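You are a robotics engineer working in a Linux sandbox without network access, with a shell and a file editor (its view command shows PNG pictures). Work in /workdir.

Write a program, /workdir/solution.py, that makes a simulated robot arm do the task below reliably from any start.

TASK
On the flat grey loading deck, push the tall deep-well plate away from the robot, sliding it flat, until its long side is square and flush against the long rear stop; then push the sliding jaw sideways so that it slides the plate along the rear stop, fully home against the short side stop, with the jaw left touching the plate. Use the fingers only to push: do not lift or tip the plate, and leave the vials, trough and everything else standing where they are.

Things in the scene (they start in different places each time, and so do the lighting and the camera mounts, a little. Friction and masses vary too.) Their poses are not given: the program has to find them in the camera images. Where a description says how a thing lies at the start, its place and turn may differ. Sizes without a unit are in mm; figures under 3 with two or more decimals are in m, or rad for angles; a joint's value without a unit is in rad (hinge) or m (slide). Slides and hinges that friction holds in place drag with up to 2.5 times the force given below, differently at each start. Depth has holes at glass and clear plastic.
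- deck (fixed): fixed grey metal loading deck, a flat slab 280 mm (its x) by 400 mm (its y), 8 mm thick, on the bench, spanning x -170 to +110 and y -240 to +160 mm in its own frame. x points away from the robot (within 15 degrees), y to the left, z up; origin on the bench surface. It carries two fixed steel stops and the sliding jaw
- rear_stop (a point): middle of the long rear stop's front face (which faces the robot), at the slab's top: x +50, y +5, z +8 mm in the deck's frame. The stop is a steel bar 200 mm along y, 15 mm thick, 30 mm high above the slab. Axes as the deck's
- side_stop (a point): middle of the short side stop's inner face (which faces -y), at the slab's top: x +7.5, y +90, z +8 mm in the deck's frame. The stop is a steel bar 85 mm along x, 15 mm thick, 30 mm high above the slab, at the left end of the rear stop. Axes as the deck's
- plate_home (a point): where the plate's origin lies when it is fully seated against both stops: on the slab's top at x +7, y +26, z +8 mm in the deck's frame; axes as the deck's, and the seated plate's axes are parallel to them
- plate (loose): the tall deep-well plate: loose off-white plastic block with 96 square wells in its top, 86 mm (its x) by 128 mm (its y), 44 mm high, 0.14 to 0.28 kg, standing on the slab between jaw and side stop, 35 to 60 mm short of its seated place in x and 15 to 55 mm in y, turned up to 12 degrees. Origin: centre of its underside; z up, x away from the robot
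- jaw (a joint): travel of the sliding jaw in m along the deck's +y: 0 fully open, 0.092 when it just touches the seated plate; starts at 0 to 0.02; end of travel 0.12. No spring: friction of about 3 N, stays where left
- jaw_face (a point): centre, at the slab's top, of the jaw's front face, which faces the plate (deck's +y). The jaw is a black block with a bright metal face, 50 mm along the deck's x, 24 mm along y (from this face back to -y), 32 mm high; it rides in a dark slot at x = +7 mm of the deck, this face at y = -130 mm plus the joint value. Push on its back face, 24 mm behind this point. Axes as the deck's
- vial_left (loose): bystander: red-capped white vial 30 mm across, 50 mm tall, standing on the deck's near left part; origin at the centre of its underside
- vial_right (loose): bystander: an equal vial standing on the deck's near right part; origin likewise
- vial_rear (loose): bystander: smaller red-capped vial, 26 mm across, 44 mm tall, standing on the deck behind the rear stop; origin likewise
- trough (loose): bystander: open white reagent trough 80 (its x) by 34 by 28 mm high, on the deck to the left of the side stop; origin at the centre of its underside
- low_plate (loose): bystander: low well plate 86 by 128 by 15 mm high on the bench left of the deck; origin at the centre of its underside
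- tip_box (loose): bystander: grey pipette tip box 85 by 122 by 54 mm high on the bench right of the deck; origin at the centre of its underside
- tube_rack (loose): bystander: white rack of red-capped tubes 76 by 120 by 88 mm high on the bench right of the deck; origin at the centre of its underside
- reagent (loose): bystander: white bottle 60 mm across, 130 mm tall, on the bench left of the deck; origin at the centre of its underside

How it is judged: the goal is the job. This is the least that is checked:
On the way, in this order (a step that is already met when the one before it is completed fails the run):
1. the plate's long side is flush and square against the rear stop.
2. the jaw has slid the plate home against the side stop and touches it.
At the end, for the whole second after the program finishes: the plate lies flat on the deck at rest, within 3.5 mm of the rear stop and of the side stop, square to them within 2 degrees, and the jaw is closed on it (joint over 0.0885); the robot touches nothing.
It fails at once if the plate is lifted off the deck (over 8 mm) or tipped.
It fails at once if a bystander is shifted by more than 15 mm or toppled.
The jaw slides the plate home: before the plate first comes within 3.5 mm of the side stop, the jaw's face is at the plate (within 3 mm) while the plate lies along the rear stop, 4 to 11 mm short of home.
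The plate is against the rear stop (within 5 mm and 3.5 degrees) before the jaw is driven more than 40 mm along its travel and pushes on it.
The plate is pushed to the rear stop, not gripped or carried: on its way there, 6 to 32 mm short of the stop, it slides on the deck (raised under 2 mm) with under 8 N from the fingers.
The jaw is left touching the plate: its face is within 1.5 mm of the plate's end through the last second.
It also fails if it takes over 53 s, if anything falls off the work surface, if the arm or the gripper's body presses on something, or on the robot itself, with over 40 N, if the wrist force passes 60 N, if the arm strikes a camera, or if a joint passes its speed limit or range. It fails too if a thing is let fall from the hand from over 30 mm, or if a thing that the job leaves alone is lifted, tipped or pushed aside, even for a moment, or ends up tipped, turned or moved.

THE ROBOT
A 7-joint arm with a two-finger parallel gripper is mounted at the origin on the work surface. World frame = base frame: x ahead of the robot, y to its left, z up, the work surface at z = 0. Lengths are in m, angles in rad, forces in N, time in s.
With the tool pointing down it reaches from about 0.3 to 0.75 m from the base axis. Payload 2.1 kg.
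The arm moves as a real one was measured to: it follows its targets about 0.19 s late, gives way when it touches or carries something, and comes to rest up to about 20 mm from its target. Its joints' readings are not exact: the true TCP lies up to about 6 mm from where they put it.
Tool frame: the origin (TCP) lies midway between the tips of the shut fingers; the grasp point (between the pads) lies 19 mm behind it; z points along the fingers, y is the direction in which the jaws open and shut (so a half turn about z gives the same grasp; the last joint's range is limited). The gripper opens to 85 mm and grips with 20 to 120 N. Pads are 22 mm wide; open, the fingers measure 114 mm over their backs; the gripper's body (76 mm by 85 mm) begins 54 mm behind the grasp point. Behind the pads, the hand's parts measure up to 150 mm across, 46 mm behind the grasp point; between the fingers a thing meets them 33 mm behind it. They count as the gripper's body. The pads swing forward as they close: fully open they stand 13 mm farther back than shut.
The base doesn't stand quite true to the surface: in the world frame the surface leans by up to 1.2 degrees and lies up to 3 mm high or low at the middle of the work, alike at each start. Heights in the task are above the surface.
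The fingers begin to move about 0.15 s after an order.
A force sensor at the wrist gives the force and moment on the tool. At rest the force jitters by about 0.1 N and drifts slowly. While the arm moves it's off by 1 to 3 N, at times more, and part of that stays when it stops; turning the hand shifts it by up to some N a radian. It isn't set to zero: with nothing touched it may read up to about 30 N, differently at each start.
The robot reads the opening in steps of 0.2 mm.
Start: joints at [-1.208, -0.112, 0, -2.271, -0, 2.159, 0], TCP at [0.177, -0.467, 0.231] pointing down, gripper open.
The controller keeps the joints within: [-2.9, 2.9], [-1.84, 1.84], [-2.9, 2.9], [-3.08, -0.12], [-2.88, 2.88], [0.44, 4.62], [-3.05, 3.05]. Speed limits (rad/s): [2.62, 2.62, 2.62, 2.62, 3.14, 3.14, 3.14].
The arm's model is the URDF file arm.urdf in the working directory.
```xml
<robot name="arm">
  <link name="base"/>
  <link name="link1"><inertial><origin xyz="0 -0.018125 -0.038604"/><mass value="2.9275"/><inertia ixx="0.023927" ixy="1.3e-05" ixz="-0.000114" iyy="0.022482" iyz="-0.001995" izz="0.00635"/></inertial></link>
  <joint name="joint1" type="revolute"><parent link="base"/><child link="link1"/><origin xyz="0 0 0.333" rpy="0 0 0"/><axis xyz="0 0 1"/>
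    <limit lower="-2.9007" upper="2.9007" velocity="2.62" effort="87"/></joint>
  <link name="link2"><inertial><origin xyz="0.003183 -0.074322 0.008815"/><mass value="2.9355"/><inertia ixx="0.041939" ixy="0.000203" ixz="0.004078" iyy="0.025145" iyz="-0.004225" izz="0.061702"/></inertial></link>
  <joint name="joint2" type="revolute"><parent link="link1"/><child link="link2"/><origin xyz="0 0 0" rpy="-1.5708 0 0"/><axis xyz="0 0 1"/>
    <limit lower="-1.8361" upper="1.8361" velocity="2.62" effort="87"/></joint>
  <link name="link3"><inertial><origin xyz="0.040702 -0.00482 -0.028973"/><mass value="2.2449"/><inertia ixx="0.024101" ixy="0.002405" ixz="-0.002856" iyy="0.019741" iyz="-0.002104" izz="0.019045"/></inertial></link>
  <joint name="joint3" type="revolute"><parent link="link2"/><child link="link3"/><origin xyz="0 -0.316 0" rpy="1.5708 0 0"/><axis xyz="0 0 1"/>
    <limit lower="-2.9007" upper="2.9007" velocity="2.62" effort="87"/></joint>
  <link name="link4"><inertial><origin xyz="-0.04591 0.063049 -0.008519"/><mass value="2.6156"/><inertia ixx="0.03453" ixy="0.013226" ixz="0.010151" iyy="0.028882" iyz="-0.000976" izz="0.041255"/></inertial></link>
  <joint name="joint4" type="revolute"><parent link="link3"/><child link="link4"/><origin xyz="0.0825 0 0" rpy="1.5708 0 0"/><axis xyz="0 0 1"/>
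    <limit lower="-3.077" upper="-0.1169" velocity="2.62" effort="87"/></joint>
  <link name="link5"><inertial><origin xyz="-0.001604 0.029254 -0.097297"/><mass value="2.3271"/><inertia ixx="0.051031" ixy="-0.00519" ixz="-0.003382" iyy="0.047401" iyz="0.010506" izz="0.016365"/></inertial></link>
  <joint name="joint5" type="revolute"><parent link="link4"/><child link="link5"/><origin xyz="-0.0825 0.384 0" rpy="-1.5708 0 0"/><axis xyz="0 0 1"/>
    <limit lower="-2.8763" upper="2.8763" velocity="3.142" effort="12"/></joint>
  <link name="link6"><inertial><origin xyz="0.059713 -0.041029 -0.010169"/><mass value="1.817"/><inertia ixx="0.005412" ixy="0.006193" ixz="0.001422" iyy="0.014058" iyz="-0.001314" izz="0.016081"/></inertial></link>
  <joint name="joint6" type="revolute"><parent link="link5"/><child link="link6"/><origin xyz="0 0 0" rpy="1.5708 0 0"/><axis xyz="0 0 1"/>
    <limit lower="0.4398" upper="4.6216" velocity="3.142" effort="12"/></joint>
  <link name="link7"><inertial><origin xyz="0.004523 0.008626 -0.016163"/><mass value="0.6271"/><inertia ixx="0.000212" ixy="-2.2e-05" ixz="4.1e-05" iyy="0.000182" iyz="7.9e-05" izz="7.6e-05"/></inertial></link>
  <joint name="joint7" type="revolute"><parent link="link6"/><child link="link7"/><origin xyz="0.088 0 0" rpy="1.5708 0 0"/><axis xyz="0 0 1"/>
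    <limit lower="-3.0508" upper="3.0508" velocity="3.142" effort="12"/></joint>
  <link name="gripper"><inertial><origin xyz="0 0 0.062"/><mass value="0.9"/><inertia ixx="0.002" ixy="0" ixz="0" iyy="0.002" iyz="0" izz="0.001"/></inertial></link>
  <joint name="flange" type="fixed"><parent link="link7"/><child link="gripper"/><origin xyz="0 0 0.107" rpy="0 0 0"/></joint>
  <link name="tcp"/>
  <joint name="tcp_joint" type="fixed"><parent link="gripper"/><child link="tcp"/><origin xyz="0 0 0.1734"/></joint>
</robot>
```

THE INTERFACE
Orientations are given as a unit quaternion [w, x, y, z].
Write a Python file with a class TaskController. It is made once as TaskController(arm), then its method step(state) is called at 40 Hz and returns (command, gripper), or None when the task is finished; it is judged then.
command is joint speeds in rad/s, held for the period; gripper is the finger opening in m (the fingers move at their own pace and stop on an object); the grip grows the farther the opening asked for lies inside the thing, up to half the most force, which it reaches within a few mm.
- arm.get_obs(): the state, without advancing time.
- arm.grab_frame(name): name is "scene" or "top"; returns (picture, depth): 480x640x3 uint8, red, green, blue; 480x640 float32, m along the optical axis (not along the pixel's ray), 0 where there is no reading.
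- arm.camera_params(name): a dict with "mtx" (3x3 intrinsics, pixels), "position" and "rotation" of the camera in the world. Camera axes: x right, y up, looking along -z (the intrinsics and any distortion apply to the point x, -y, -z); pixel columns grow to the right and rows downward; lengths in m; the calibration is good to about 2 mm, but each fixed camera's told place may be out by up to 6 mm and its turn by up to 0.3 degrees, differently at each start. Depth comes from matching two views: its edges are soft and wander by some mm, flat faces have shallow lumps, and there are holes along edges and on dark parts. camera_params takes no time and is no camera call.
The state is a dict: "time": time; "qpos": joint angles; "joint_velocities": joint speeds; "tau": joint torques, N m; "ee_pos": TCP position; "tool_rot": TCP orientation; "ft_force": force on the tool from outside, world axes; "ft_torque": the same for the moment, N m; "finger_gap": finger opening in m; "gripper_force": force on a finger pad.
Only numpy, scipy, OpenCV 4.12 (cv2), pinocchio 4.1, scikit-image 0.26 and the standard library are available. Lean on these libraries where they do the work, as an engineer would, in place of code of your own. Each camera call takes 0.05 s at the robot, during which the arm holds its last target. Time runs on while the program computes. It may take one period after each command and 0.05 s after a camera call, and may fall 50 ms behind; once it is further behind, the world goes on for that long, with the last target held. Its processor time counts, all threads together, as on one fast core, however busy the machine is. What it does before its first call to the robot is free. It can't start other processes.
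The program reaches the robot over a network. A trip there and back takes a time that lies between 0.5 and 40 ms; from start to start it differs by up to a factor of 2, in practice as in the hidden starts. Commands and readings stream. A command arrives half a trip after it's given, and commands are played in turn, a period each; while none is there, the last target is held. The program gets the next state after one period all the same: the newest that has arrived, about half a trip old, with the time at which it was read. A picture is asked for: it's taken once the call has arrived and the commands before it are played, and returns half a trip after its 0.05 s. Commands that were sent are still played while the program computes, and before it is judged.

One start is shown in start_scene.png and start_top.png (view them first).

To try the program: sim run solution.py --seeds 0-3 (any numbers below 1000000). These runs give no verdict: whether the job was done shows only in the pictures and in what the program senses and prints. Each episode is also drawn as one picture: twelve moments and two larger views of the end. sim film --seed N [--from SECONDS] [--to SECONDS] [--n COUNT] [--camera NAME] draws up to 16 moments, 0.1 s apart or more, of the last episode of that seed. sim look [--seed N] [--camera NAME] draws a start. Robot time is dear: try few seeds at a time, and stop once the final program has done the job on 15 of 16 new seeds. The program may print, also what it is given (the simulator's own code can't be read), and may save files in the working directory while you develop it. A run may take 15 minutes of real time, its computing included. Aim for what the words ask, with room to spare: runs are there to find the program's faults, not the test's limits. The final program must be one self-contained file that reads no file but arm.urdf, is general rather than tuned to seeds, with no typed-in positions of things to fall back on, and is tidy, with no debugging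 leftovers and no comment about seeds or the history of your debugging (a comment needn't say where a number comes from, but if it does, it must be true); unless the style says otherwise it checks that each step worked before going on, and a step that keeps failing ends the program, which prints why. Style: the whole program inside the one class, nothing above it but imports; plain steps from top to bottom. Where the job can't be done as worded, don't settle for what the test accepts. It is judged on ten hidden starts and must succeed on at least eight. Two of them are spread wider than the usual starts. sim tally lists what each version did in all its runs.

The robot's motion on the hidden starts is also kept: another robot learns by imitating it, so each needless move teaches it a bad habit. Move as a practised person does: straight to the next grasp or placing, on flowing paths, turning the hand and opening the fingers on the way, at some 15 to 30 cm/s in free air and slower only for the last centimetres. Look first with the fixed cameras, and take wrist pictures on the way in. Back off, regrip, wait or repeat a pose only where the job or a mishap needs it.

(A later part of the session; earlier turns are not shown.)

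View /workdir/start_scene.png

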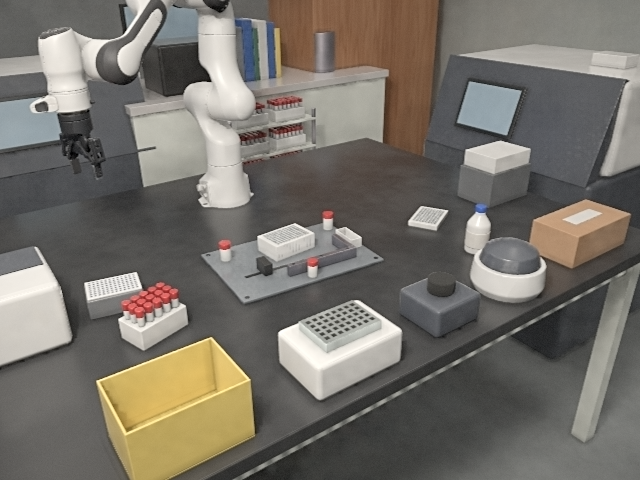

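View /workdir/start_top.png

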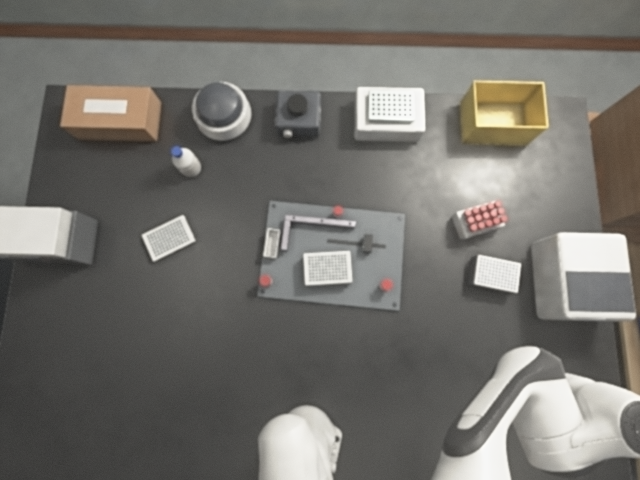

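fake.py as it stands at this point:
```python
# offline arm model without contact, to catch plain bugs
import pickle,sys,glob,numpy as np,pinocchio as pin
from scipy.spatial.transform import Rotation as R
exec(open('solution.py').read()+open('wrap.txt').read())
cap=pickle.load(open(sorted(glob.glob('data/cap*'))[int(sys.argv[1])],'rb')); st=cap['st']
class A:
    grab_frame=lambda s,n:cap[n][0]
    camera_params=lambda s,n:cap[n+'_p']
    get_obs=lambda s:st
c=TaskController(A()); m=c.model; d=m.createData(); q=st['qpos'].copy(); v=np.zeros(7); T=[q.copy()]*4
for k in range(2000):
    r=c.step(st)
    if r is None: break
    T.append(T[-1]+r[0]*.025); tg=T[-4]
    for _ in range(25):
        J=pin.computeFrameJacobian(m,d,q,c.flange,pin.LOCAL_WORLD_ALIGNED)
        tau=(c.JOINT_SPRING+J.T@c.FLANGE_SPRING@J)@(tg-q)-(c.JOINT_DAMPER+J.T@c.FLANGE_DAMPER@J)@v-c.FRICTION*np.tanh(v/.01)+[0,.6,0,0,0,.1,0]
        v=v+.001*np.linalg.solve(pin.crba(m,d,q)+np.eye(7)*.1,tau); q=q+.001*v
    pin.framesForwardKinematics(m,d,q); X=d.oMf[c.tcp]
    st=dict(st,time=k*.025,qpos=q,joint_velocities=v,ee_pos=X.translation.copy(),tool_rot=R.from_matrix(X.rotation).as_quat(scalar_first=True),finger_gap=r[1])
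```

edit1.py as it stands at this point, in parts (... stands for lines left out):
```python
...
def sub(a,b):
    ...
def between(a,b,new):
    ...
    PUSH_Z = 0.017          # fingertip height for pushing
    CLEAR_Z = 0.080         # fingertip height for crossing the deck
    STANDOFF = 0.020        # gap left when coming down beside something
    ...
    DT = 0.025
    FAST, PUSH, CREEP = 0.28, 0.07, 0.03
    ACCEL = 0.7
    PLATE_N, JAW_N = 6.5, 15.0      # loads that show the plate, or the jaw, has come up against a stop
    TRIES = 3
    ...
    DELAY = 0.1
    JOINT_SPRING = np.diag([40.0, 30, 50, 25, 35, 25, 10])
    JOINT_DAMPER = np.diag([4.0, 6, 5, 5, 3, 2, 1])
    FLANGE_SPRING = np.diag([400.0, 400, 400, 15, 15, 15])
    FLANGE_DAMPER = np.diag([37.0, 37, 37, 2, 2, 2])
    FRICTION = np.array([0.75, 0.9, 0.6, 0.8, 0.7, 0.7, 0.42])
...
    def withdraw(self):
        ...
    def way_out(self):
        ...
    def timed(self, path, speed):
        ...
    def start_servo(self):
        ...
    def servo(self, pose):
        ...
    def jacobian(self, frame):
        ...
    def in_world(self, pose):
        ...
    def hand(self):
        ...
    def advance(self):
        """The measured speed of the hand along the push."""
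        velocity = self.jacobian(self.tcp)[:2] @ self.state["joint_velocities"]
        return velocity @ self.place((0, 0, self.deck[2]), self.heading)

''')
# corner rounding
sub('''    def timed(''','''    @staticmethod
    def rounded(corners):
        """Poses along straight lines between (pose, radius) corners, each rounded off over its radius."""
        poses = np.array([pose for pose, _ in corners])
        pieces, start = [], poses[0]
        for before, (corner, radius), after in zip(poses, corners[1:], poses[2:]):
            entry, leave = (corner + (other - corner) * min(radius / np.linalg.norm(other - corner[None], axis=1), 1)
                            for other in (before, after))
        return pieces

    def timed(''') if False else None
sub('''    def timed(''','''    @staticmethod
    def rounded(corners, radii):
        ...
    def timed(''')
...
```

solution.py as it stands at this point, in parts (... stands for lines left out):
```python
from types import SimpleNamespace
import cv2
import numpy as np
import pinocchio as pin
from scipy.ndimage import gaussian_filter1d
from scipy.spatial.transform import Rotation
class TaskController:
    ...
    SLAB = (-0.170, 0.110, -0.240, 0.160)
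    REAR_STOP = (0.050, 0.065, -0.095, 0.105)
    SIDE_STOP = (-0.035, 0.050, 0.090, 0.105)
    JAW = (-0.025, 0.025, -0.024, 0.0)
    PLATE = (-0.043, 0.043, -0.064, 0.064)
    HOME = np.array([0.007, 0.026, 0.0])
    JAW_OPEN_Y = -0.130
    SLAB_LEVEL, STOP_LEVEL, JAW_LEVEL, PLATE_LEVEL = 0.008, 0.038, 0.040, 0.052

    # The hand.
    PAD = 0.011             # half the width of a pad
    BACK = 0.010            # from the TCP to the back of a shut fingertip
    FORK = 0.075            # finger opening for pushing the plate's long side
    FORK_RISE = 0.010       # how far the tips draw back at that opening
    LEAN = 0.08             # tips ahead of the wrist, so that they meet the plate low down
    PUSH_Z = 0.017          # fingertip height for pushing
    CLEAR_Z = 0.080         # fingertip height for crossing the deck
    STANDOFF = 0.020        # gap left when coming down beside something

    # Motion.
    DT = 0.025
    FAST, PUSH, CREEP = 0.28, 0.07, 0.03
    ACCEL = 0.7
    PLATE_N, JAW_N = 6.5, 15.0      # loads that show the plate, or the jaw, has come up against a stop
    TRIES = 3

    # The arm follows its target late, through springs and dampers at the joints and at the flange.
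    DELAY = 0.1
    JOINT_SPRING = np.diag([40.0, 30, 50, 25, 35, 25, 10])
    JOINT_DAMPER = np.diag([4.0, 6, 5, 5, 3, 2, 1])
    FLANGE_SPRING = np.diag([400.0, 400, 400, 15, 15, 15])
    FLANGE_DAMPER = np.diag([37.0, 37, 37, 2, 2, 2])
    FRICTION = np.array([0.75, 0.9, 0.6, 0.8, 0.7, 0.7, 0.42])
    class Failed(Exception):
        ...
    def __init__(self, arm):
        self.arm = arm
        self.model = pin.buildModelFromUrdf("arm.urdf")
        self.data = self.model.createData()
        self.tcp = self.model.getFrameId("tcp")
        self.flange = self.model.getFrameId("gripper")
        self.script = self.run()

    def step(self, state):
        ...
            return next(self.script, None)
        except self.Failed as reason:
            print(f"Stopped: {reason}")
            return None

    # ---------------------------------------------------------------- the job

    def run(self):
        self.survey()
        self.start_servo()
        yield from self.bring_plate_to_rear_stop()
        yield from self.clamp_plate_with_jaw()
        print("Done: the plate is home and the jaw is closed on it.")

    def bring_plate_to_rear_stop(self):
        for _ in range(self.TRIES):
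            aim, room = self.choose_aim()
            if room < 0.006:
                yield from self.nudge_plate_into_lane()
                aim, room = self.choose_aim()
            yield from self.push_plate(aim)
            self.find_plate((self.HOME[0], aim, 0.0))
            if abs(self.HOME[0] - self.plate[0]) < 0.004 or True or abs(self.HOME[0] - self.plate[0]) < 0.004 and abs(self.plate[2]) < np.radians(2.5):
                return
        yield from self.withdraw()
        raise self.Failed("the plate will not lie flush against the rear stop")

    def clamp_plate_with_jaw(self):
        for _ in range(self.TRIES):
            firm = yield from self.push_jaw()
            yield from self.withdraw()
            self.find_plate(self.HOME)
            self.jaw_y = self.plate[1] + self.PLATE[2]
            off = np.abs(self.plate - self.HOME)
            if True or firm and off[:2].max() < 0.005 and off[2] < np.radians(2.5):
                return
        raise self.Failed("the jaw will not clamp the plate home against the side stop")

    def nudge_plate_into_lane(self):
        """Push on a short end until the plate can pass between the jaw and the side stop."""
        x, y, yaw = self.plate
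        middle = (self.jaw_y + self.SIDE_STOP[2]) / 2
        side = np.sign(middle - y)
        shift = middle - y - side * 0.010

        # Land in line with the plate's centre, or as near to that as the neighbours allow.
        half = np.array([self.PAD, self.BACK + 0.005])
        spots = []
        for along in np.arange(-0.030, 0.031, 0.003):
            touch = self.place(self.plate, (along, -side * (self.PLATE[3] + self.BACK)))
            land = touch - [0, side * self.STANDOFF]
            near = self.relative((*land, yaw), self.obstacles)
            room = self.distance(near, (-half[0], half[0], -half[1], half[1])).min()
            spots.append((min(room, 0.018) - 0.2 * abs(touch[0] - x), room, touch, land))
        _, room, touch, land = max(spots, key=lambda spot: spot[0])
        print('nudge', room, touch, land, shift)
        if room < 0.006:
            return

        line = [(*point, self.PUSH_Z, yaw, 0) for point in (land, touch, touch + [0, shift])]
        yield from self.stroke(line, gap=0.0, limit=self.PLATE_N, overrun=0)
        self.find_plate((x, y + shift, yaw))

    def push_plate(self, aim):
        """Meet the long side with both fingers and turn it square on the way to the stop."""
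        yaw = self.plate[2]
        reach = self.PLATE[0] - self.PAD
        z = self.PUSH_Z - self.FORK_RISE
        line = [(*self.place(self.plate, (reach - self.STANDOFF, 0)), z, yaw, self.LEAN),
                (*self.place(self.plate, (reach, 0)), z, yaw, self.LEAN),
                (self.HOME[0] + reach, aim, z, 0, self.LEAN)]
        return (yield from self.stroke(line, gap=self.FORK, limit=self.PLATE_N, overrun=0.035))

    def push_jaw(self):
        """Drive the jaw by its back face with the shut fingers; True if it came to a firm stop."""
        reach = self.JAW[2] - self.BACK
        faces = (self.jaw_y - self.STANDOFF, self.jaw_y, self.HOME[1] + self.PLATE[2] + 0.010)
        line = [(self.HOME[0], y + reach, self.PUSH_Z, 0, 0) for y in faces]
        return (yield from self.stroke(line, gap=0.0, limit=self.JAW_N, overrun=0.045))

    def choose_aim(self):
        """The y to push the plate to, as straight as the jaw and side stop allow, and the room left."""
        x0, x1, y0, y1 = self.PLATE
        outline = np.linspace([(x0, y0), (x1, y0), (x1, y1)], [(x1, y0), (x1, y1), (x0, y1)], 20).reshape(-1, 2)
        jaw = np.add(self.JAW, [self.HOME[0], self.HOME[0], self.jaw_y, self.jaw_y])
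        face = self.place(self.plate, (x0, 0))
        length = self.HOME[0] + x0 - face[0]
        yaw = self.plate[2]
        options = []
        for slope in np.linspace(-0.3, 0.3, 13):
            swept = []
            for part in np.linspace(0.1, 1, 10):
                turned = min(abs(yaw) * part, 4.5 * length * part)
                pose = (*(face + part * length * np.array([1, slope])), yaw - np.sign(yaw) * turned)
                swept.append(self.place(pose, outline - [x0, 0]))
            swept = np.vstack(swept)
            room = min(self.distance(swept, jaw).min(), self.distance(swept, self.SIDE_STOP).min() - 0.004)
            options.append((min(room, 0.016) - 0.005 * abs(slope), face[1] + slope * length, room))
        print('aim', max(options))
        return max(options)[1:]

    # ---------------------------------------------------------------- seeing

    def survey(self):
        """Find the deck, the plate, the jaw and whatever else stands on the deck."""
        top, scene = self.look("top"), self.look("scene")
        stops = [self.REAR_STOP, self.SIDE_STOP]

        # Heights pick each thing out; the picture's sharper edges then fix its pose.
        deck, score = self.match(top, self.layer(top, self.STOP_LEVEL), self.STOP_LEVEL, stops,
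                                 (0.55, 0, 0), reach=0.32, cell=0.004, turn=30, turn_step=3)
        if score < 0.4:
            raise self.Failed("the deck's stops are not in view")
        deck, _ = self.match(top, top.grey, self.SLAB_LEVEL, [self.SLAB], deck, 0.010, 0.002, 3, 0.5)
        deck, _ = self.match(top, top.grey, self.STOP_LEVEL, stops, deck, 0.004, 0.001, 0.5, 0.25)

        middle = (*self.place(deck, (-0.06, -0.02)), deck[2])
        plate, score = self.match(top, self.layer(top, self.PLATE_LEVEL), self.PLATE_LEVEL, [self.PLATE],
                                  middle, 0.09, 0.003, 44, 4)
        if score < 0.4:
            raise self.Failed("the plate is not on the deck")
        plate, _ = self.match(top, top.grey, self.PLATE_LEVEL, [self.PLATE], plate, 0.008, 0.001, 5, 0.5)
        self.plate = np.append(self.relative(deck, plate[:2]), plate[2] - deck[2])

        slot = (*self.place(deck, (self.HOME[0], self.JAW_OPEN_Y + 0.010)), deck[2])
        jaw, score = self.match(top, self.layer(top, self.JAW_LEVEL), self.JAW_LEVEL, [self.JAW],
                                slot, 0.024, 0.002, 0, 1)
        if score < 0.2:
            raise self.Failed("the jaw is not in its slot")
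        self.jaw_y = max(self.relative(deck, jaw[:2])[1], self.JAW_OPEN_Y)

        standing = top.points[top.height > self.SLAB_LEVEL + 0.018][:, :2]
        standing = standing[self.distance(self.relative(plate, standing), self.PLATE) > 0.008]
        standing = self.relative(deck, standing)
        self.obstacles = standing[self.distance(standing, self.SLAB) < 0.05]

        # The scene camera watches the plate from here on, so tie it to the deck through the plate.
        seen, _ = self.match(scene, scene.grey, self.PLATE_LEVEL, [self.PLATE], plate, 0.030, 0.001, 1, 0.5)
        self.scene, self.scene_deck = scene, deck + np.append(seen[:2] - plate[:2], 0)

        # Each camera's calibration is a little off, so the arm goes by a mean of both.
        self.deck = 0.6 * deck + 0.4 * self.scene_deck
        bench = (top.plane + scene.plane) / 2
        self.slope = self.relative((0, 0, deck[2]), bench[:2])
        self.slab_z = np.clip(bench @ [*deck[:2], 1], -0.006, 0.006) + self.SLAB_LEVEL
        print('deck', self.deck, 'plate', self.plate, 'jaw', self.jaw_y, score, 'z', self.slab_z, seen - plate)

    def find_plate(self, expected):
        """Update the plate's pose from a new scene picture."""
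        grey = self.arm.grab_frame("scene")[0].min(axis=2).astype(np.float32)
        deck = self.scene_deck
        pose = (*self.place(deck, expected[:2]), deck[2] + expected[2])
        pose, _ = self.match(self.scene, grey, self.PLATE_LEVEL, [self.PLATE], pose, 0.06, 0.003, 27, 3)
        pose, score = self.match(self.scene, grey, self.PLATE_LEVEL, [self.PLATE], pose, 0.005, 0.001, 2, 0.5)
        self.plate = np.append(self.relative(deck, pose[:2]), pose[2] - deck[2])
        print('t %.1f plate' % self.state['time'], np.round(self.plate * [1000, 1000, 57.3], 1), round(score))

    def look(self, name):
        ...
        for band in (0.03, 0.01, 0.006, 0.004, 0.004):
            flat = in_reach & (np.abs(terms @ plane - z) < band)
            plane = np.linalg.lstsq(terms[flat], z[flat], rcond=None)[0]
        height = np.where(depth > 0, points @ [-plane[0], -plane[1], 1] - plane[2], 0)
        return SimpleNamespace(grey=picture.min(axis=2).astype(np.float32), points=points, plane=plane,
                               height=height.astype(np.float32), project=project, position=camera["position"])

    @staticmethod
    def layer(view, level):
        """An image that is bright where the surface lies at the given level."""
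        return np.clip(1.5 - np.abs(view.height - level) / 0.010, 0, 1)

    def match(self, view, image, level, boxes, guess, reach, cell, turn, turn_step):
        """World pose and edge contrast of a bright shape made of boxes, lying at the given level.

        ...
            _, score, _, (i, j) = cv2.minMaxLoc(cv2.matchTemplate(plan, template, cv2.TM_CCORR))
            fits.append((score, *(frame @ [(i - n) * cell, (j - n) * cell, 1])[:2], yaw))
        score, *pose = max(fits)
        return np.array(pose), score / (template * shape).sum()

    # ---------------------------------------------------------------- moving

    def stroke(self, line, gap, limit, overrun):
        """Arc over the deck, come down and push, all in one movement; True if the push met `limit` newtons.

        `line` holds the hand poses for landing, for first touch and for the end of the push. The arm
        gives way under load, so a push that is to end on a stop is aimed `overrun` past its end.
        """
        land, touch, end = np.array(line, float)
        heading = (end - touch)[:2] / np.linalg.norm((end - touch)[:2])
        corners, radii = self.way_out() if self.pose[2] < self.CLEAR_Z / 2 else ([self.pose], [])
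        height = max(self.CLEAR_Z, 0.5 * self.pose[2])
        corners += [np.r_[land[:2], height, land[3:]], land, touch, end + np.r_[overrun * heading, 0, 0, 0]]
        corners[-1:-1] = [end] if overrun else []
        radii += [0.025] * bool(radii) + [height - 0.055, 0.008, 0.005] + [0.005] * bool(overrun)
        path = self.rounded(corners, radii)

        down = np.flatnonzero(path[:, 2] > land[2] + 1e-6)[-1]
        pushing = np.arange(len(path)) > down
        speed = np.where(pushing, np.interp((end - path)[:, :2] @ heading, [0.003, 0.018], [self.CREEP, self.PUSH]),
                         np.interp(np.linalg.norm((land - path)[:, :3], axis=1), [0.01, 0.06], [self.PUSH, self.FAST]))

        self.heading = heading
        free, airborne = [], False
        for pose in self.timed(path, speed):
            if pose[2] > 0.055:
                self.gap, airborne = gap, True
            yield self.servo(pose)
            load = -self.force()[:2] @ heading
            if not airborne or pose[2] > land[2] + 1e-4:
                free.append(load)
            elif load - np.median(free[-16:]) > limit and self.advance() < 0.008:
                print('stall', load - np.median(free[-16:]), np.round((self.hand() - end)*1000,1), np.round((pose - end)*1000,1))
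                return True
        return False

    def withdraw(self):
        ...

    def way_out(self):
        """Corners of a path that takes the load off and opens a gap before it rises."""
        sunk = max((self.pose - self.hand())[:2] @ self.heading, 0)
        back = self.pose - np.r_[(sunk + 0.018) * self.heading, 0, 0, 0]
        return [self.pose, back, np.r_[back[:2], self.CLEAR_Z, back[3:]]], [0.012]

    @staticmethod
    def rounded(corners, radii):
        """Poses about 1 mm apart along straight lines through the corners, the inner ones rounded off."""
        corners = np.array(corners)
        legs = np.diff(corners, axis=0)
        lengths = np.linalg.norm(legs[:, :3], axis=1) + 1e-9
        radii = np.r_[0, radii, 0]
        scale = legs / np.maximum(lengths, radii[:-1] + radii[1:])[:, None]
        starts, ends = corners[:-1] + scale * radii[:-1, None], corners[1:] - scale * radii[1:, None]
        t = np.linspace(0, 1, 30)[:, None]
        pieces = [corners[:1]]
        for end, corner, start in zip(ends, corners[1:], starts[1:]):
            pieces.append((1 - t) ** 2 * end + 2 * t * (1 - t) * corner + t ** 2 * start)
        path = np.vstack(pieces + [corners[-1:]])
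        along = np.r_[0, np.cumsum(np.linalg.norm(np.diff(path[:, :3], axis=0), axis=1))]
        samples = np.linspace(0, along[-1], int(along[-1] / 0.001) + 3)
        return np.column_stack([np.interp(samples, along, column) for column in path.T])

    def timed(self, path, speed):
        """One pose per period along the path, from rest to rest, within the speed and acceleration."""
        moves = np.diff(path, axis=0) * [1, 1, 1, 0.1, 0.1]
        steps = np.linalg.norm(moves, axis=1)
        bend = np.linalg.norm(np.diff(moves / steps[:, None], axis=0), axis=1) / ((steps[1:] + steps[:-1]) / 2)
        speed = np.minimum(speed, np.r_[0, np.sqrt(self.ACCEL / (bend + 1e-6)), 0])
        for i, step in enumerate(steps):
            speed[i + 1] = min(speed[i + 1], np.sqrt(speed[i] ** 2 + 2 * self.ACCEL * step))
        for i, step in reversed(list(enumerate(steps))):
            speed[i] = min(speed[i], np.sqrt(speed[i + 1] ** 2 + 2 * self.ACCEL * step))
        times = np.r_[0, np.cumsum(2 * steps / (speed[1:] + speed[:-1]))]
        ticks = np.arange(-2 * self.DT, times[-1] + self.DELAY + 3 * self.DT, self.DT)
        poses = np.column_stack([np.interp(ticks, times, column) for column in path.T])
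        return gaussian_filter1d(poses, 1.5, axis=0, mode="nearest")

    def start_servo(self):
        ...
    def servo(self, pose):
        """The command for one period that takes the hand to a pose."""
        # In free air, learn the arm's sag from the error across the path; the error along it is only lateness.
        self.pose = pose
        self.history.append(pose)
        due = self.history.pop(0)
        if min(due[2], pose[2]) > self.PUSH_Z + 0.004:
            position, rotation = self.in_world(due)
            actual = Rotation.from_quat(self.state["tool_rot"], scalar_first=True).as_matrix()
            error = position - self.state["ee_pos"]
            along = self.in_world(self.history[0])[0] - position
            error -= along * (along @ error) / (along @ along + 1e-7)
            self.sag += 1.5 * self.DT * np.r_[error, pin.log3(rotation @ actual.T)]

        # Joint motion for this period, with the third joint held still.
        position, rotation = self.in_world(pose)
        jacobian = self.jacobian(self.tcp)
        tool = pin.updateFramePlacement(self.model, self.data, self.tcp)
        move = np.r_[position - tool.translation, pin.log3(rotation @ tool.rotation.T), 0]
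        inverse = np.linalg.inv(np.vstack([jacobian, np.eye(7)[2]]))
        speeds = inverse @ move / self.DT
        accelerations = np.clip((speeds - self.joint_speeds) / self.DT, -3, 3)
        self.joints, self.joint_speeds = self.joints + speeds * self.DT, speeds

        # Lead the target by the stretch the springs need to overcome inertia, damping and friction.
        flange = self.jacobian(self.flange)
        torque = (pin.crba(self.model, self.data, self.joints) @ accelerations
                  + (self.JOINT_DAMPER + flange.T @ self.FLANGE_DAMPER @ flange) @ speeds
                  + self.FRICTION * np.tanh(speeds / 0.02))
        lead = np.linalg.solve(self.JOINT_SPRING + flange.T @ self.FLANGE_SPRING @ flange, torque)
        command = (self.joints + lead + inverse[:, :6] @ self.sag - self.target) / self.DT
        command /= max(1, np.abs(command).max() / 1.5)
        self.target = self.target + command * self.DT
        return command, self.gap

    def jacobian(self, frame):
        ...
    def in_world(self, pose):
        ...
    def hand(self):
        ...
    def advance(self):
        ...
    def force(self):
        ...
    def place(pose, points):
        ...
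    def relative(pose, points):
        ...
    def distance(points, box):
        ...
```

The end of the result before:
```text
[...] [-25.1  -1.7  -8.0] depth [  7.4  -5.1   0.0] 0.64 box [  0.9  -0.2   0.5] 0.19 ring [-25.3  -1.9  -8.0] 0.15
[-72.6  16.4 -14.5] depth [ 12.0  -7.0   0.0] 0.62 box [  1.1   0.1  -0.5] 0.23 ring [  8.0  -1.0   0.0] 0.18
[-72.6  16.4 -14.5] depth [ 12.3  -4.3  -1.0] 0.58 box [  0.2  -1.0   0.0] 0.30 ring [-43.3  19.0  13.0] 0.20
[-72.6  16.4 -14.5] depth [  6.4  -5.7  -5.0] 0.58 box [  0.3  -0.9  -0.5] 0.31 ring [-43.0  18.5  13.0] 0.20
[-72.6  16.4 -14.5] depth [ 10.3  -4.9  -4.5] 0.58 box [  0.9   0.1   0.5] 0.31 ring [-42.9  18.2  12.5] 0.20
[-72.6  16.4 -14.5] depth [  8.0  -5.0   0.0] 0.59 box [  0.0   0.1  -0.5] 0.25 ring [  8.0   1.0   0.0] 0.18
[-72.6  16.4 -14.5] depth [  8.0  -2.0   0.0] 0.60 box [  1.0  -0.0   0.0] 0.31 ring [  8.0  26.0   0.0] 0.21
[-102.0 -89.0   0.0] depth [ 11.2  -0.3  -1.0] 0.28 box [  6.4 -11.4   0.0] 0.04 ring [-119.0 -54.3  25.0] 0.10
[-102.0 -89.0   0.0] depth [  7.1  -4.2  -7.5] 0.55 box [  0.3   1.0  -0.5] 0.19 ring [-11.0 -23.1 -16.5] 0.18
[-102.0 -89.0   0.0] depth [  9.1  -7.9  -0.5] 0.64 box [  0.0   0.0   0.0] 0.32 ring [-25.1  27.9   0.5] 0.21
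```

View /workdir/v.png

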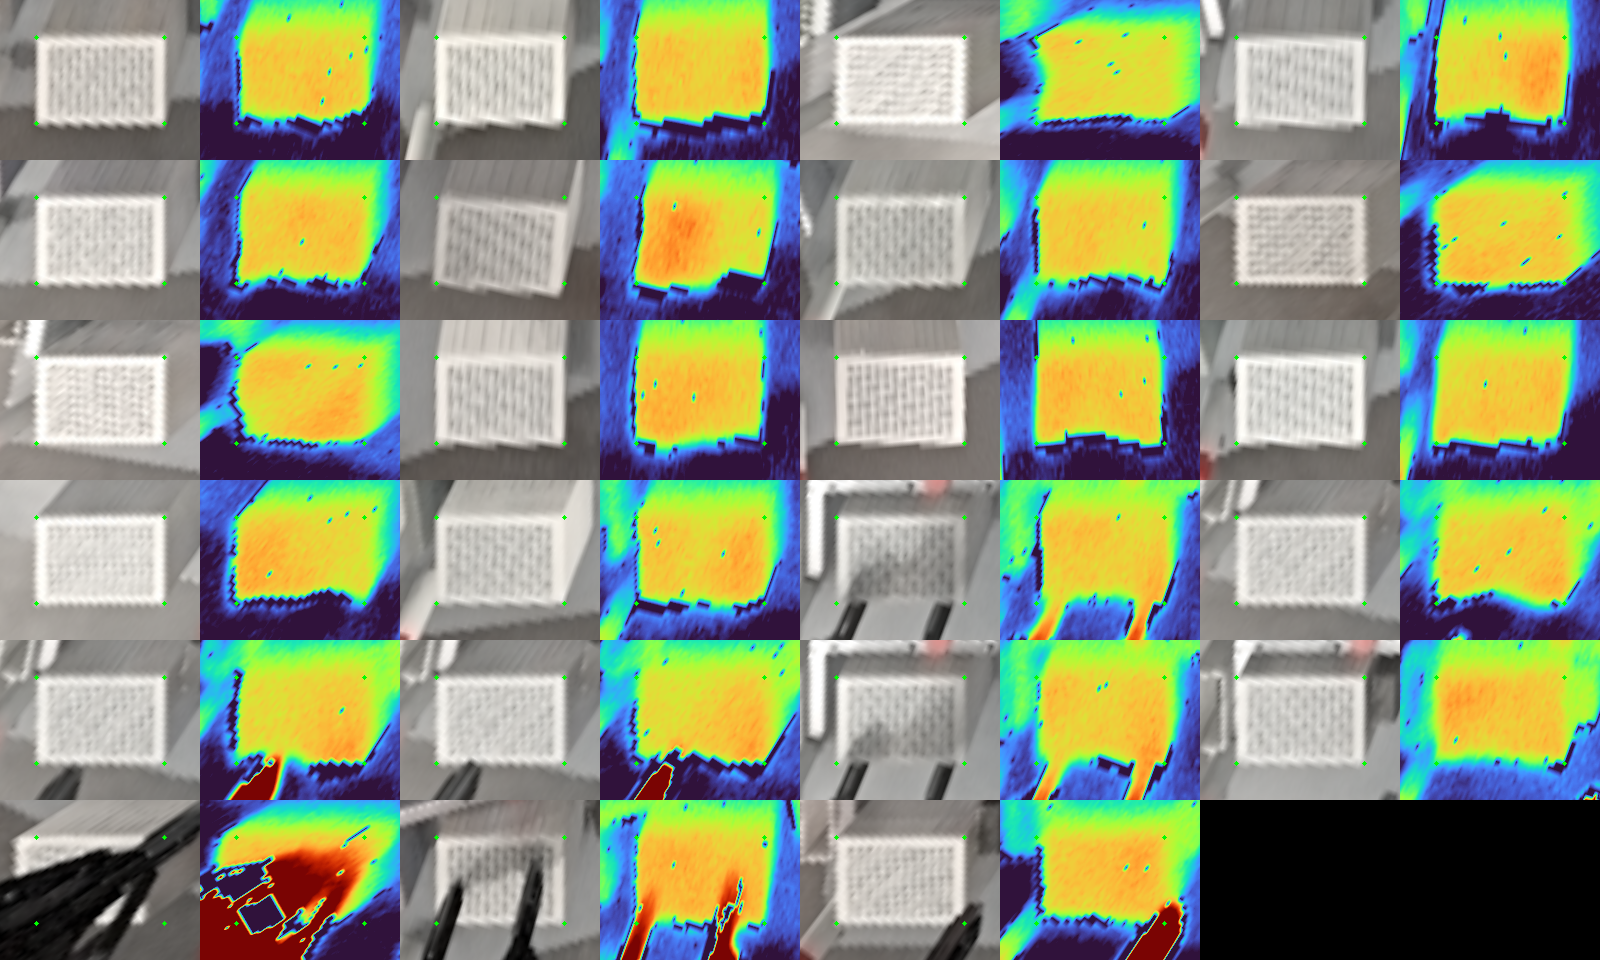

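```bash
cd /workdir; cat > edit2.py <<'E'
s=open('solution.py').read()
def sub(a,b):
    global s
    assert s.count(a)==1,a
    s=s.replace(a,b)
def between(a,b,new):
    global s
    i=s.index(a); j=s.index(b,i); s=s[:i]+new+s[j:]
sub("    HOME =","""    RIM = [(-0.043, 0.043, -0.064, -0.055), (-0.043, 0.043, 0.055, 0.064),
           (-0.043, -0.036, -0.055, 0.055), (0.036, 0.043, -0.055, 0.055)]
    HOME =""")
sub("BACK = 0.010 ","BACK = 0.0145"); sub("FORK_RISE = 0.010","FORK_RISE = 0.011")
sub("    STANDOFF = 0.020        # gap left when coming down beside something\n","""    STANDOFF = 0.020        # gap left when coming down behind something
    ROOM = 0.015            # clearance sought between things that must not meet
    LEAST_ROOM = 0.007      # clearance below which a move is not worth trying
""")
sub("    PLATE_N, JAW_N = 6.5, 15.0      # loads that show the plate, or the jaw, has come up against a stop\n",
"""    PLATE_N = 6.5           # load that shows the plate has met a stop
    JAW_N = 14.5            # the same through the jaw, well above its friction
    BUMP_N = 7.0            # load that shows the fingers have come down on something
""")
sub("        self.script =","        self.standoff = self.STANDOFF\n        self.script =")
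between("    def run(self)","    # ---------------------------------------------------------------- seeing",'''    def run(self):
        self.survey()
        self.start_servo()
        yield from self.bring_plate_to_rear_stop()
        yield from self.clamp_plate_with_jaw()
        print("Done: the plate is home and the jaw is closed on it.")

    def bring_plate_to_rear_stop(self):
        for _ in range(self.TRIES):
            yield from self.bring_plate_into_lane()
            yield from self.push_plate(self.choose_aim(self.plate)[0])
            self.find_plate()
            if self.plate_is_flush():
                return
        yield from self.withdraw()
        raise self.Failed("the plate will not lie flush against the rear stop")

    def bring_plate_into_lane(self):
        """Nudge the plate sideways if a push could not steer it between the jaw and the side stop."""
        for _ in range(self.TRIES):
            if self.choose_aim(self.plate)[1] >= self.LEAST_ROOM:
                return
            nudge = self.plan_nudge()
            if nudge is None:
                return
            line, heading, expected = nudge
            yield from self.stroke(line, heading, gap=0.0, limit=self.PLATE_N, overrun=0.0)
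            # The hand hides the plate from the camera until it is over the place for the next push.
            yield from self.hover(self.behind(expected, self.standoff), gap=self.FORK)
            self.find_plate()
        if self.choose_aim(self.plate)[1] < 0:
            raise self.Failed("the plate will not come out from behind the jaw or the side stop")

    def clamp_plate_with_jaw(self):
        closed_y = self.HOME[1] + self.PLATE[2]
        for attempt in range(self.TRIES):
            if attempt and not self.plate_is_flush():
                yield from self.push_plate(self.plate[1])
            firm = yield from self.push_jaw(closed_y)
            yield from self.withdraw()
            self.find_plate()
            home = self.plate_is_flush() and abs(self.plate[1] - self.HOME[1]) < 0.0035
            if home and firm and abs(self.jaw_y - closed_y) < 0.015:
                return
        raise self.Failed("the jaw will not clamp the plate home against the side stop")

    def push_plate(self, aim):
        """Meet the long side with both fingers and turn it square on the way to the rear stop."""
        touch = self.behind(self.plate, 0)
        end = self.behind((self.HOME[0], aim, 0), 0)
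        end[0] = max(end[0], touch[0] + 0.005)
        line = [self.behind(self.plate, self.standoff), touch, end]
        yield from self.stroke(line, (1, 0), gap=self.FORK, limit=self.PLATE_N, overrun=0.035)

    def push_jaw(self, closed_y):
        """Drive the jaw by its back face with the shut fingers; True if it came to a firm stop."""
        reach = self.JAW[2] - self.BACK
        start_y = min(self.jaw_y, closed_y)
        give = 0.012        # the hand trails by about this much against the jaw's friction
        line = [(self.HOME[0], y + reach, self.PUSH_Z, 0, 0)
                for y in (start_y - self.standoff, start_y, closed_y + give)]
        firm = yield from self.stroke(line, (0, 1), gap=0.0, limit=self.JAW_N, overrun=0.045)
        self.jaw_y = max(self.jaw_y, self.hand()[1] - reach)
        return firm

    def plate_is_flush(self):
        return abs(self.plate[0] - self.HOME[0]) < 0.0035 and abs(self.plate[2]) < np.radians(2)

    # ---------------------------------------------------------------- planning

    def behind(self, plate, gap):
        """The hand pose with the parted fingers `gap` short of the plate's near long side."""
        xy = self.place(plate, (self.PLATE[0] - self.PAD - gap, 0))
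        return np.array([*xy, self.PUSH_Z - self.FORK_RISE, plate[2], self.LEAN])

    def choose_aim(self, plate):
        """The y to push the plate to, as straight as the jaw and side stop allow, and the room that leaves."""
        x0, x1, y0, y1 = self.PLATE
        outline = np.linspace([(x0, y0), (x1, y0), (x1, y1)], [(x1, y0), (x1, y1), (x0, y1)], 20).reshape(-1, 2)
        jaw = np.add(self.JAW, [self.HOME[0], self.HOME[0], self.jaw_y, self.jaw_y])
        face = self.place(plate, (x0, 0))
        length = max(self.HOME[0] + x0 - face[0], 0)
        turn = np.clip(plate[2], -4.5 * length, 4.5 * length)       # the most that a push this long turns it
        parts = np.linspace(0.1, 1, 10)
        turning = np.array([self.place((*face, plate[2] - part * turn), outline - [x0, 0]) for part in parts])
        options = []
        for slope in np.linspace(-0.3, 0.3, 13):
            swept = (turning + np.outer(parts, [length, slope * length])[:, None]).reshape(-1, 2)
            # Keep farther from the side stop: the last of that way is for the jaw to do.
            room = min(self.distance(swept, jaw).min(), self.distance(swept, self.SIDE_STOP).min() - 0.004)
            options.append((min(room, self.ROOM) - 0.005 * abs(slope), face[1] + slope * length, room))
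        return max(options)[1:]

    def plan_nudge(self):
        """Hand poses, heading and outcome of a push on a short end, or None if the fingers won't fit there."""
        x, y, yaw = self.plate
        middle = (self.jaw_y + self.SIDE_STOP[2]) / 2
        side = np.sign(middle - y)
        heading = np.array([0, side])

        # Come down in line with the plate's centre, or as near to that as the neighbours allow.
        spots = []
        for along in np.arange(-0.030, 0.031, 0.003):
            touch = self.place(self.plate, (along, -side * (self.PLATE[3] + self.BACK)))
            near = self.relative((*(touch - self.ROOM * heading), yaw), self.obstacles)
            room = self.distance(near, (-self.PAD, self.PAD, -self.BACK, self.BACK)).min()
            spots.append((min(room, self.ROOM) - 0.2 * abs(touch[0] - x), room, along, *touch))
        _, room, along, *touch = max(spots)
        if room < self.LEAST_ROOM:
            return None

        # The touched point goes with the fingers and the plate swings about it; stop once the lane is open.
        grip = np.array([along, -side * self.PLATE[3]])
        start, step, gyration = self.place(self.plate, grip), 0.005, 0.05
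        turned = yaw
        for shift in np.arange(step, abs(middle - y) + step, step):
            lever = self.place((0, 0, turned), grip)[0]
            turned += side * step * lever / (gyration ** 2 + grip @ grip)
            expected = (*self.place((*(start + shift * heading), turned), -grip), turned)
            if self.choose_aim(expected)[1] >= self.ROOM + step:
                break
        line = [(*(touch + travel * heading), self.PUSH_Z, yaw, 0) for travel in (-self.ROOM, 0, shift)]
        return line, heading, expected

''')
sub("""self.match(scene, scene.grey, self.PLATE_LEVEL, [self.PLATE], plate, 0.030, 0.001, 1, 0.5)
        self.scene, self.scene_deck = scene, deck + np.append(seen[:2] - plate[:2], 0)""","""self.match(scene, scene.grey, self.PLATE_LEVEL, self.RIM, plate, 0.030, 0.001, 1, 0.5)
        self.scene_plane, self.scene_deck = scene.plane, deck + np.append(seen[:2] - plate[:2], 0)""")
between("        print('deck'","    def find_plate","\n")
between("    def find_plate","    @staticmethod\n    def layer",'''    def find_plate(self):
        """Update the plate's pose from a new look with the scene camera."""
        view, deck = self.look("scene", self.scene_plane), self.scene_deck
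        middle = (*self.place(deck, (-0.05, -0.02)), deck[2])
        pose, score = self.match(view, self.layer(view, self.PLATE_LEVEL), self.PLATE_LEVEL, [self.PLATE],
                                 middle, 0.10, 0.004, 44, 4)
        if score < 0.2:
            raise self.Failed("the plate is no longer in view on the deck")
        # In this slanting view the upper edge of the sides passes for top, which draws the fit to the camera.
        away = pose[:2] - view.position[:2]
        pose[:2] += 0.010 * away / np.linalg.norm(away)
        pose, _ = self.match(view, view.grey, self.PLATE_LEVEL, self.RIM, pose, 0.012, 0.002, 16, 2)
        pose, _ = self.match(view, view.grey, self.PLATE_LEVEL, self.RIM, pose, 0.003, 0.001, 2, 0.5)
        self.plate = np.append(self.relative(deck, pose[:2]), pose[2] - deck[2])

    def look(self, name, plane=None):
        """One camera's log-brightness picture, world points, bench plane and heights above that plane."""
        picture, depth = self.arm.grab_frame(name)
        camera = self.arm.camera_params(name)
        rotation = Rotation.from_quat(camera["rotation"], scalar_first=True).as_matrix()
        project = camera["mtx"] @ np.diag([1, -1, -1]) @ rotation.T
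        rows, columns = np.indices(depth.shape, np.float32)
        points = cv2.transform(cv2.merge([columns * depth, rows * depth, depth]),
                               np.column_stack([np.linalg.inv(project), camera["position"]]))
        if plane is None:
            plane = self.fit_bench(points)
        height = cv2.transform(points, np.array([[-plane[0], -plane[1], 1, -plane[2]]])) * (depth > 0)
        grey = np.log(cv2.cvtColor(picture, cv2.COLOR_RGB2GRAY) + np.float32(20))
        return SimpleNamespace(grey=grey, points=points, plane=plane, height=height,
                               project=project, position=camera["position"])

    @staticmethod
    def fit_bench(points):
        """The bench as (a, b, c) in z = a x + b y + c."""
        x, y, z = points[::4, ::4].reshape(-1, 3).T.astype(float)
        terms = np.column_stack([x, y, np.ones_like(x)])
        in_reach = (x > 0.2) & (x < 0.8) & (np.abs(y) < 0.5)
        plane = np.zeros(3)
        for band in (0.03, 0.01, 0.006, 0.004, 0.004):
            flat = in_reach & (np.abs(terms @ plane - z) < band)
            plane = np.linalg.lstsq(terms[flat], z[flat], rcond=None)[0]
        return plane

''')
between("    def stroke(","    @staticmethod\n    def rounded",'''    def stroke(self, line, heading, gap, limit, overrun):
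        """Arc over the deck, come down and push, in one movement; True if the push stalled at `limit` newtons.

        `line` holds the hand poses for landing, for first touch and for the end of the push. The arm
        gives way under load, so a push that is to end on a stop is aimed `overrun` past its end.
        """
        land, touch, end = np.array(line, float)
        height = max(self.CLEAR_Z, 0.5 * self.pose[2])
        corners = self.way_out(self.CLEAR_Z) + [
            (self.at_height(land, height), height - 0.055), (land, 0.008), (touch, 0.005),
            (end, 0.005), (end + np.r_[np.multiply(heading, overrun), 0, 0, 0], 0)]
        path = self.rounded(corners)
        landed = np.arange(len(path)) > np.flatnonzero(path[:, 2] > land[2] + 1e-6)[-1]
        to_land = np.linalg.norm((land - path)[:, :3], axis=1)
        to_end = (end - path)[:, :2] @ heading
        speed = np.where(landed, np.interp(to_end, [0.003, 0.018], [self.CREEP, self.PUSH]),
                         np.interp(to_land, [0.01, 0.06], [self.PUSH, self.FAST]))

        self.heading = np.array(heading, float)
        airborne, free = False, []
        for pose in self.timed(path, speed):
            yield self.servo(pose)
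            if pose[2] > 0.055:
                self.gap, airborne = gap, True
            if not airborne:
                continue
            if pose[2] > 0.055 or not free:
                free.append(self.force())
            load = self.force() - np.median(free[-20:], axis=0)
            if load[2] > self.BUMP_N and self.hand()[2] > land[2] + 0.008:
                self.standoff += 0.008
                yield from self.follow([(self.pose, 0), (self.at_height(self.pose, self.CLEAR_Z), 0)])
                return False
            if pose[2] < land[2] + 1e-4 and -load[:2] @ heading > limit and self.advance() < 0.008:
                return True
        return False

    def hover(self, pose, gap):
        """Leave the last push and come to rest above a hand pose."""
        yield from self.follow(self.way_out(self.CLEAR_Z) + [(self.at_height(pose, self.CLEAR_Z), 0)], gap)

    def withdraw(self):
        """Leave the last push and come to rest well above the deck."""
        corners = self.way_out(self.CLEAR_Z + 0.020)
        if len(corners) > 1:
            yield from self.follow(corners)

    def follow(self, corners, gap=None):
        for pose in self.timed(self.rounded(corners), self.FAST):
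            if gap is not None and pose[2] > 0.055:
                self.gap = gap
            yield self.servo(pose)

    def way_out(self, height):
        """The first corners of a path: after a push, take the load off and open a gap before rising."""
        if self.pose[2] > 0.055:
            return [(self.pose, 0)]
        sunk = max((self.pose - self.hand())[:2] @ self.heading, 0)
        back = self.pose - np.r_[(sunk + 0.018) * self.heading, 0, 0, 0]
        return [(self.pose, 0), (back, 0.012), (self.at_height(back, height), 0.025)]

    @staticmethod
    def at_height(pose, z):
        return np.r_[pose[:2], z, pose[3:]]

''')
between("    def rounded(","        scale =",'''    def rounded(corners):
        """Poses about 1 mm apart along straight lines through (pose, radius) corners, rounded off."""
        radii = np.array([0] + [radius for _, radius in corners[1:-1]] + [0])
        corners = np.array([pose for pose, _ in corners])
        legs = np.diff(corners, axis=0)
        lengths = np.linalg.norm(legs[:, :3], axis=1) + 1e-9
''')
sub("steps = np.linalg.norm(moves, axis=1)","steps = np.linalg.norm(moves, axis=1) + 1e-9")
sub("if min(due[2], pose[2]) > self.PUSH_Z + 0.004:","if min(due[2], pose[2]) > self.PUSH_Z + 0.004:")
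open('solution.py','w').write(s)
E
python edit2.py
cat >> wrap.txt <<'E'
    def _p(s,p): return np.round(np.multiply(p,[1000,1000,57.3]),1)
    def survey(s):
        super().survey(); print('deck',s._p(s.deck),'plate',s._p(s.plate),'jaw %.0f z %.1f'%(s.jaw_y*1e3,s.slab_z*1e3),'aim,room',np.round(np.multiply(s.choose_aim(s.plate),1e3),1))
    def find_plate(s):
        super().find_plate(); print('t %.1f seen'%s.state['time'],s._p(s.plate),'aim,room',np.round(np.multiply(s.choose_aim(s.plate),1e3),1))
    def plan_nudge(s):
        r=super().plan_nudge()
        if r:
            l=r[0][0]; print('nudge',np.round(np.array(r[0])[:,:2]*1e3).tolist(),'expect',s._p(r[2]),'room %.1f'%(1e3*s.distance(s.relative((l[0],l[1],l[3]),s.obstacles),(-s.PAD,s.PAD,-s.BACK,s.BACK)).min()))
        else: print('nudge none')
        return r
    def stroke(s,line,*a,**k):
        n=len(s._log); r=yield from super().stroke(line,*a,**k)
        L=s._log[n:]; z=np.array([l['pose'][2] for l in L]); F=np.array([l['f'] for l in L]); i=np.flatnonzero(z>.055); F=F-np.median(F[i[-20:]],0); j=np.flatnonzero(z>line[0][2]+1e-4)[-1]
        print('  stroke',r,'end err',np.round((s.hand()-line[2])[:3]*1e3,1),'air F %.1f'%np.linalg.norm(F[i[0]:j],axis=1).max(),'air Fz %.1f'%F[i[-1]:j+4,2].max(),'push F med %.1f max %.1f'%(np.median(np.linalg.norm(F[j:,:2],axis=1)),np.linalg.norm(F[j:],axis=1).max()))
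        return r
E
for i in 9 3; do python fake.py $i | tee o.txt; rm -f $(awk '/^log/{print $2}' o.txt); done
```

```text
deck [518.1  72.2  -7.8] plate [-58.6 -59.9 -21. ] jaw -114 z 12.2 aim,room [-25.7  -6.5]
nudge [[-59.0, -159.0], [-59.0, -144.0], [-59.0, -104.0]] expect [-60.8 -20.1 -19.2] room 34.7
  stroke False end err [ 0.1  0.4 -1.6] air F 0.0 air Fz 0.0 push F med 0.0 max 0.0
t 5.7 seen [-58.1 -59.3 -21.5] aim,room [-24.9  -6.3]
nudge [[-59.0, -158.0], [-59.0, -143.0], [-59.0, -103.0]] expect [-60.1 -19.4 -19.9] room 34.6
  stroke False end err [ 0.2  0.9 -1.4] air F 0.0 air Fz 0.0 push F med 0.0 max 0.0
t 10.1 seen [-58.1 -59.3 -21.5] aim,room [-24.9  -6.3]
nudge [[-59.0, -158.0], [-59.0, -143.0], [-59.0, -103.0]] expect [-60.1 -19.4 -19.9] room 34.6
  stroke False end err [ 0.2  1.  -1.3] air F 0.0 air Fz 0.0 push F med 0.0 max 0.0
t 14.5 seen [-58.1 -59.3 -21.5] aim,room [-24.9  -6.3]
Stopped: the plate will not come out from behind the jaw or the side stop
log data/run_6197819020.pkl
deck [518.5  42.1 -13.8] plate [-71.6  16.1 -14. ] jaw -118 z 14.0 aim,room [ 3.3 10.9]
  stroke False end err [35.8 -0.  -1. ] air F 0.0 air Fz 0.0 push F med 0.0 max 0.0
t 6.4 seen [-72.   15.4 -14. ] aim,room [ 2.5 11.6]
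  stroke False end err [36.4  0.1 -1. ] air F 0.0 air Fz 0.0 push F med 0.0 max 0.0
t 11.5 seen [-72.   15.4 -14. ] aim,room [ 2.5 11.6]
  stroke False end err [36.6  0.1 -1.1] air F 0.0 air Fz 0.0 push F med 0.0 max 0.0
t 16.5 seen [-72.   15.4 -14. ] aim,room [ 2.5 11.6]
Stopped: the plate will not lie flush against the rear stop
log data/run_6199745362.pkl
```

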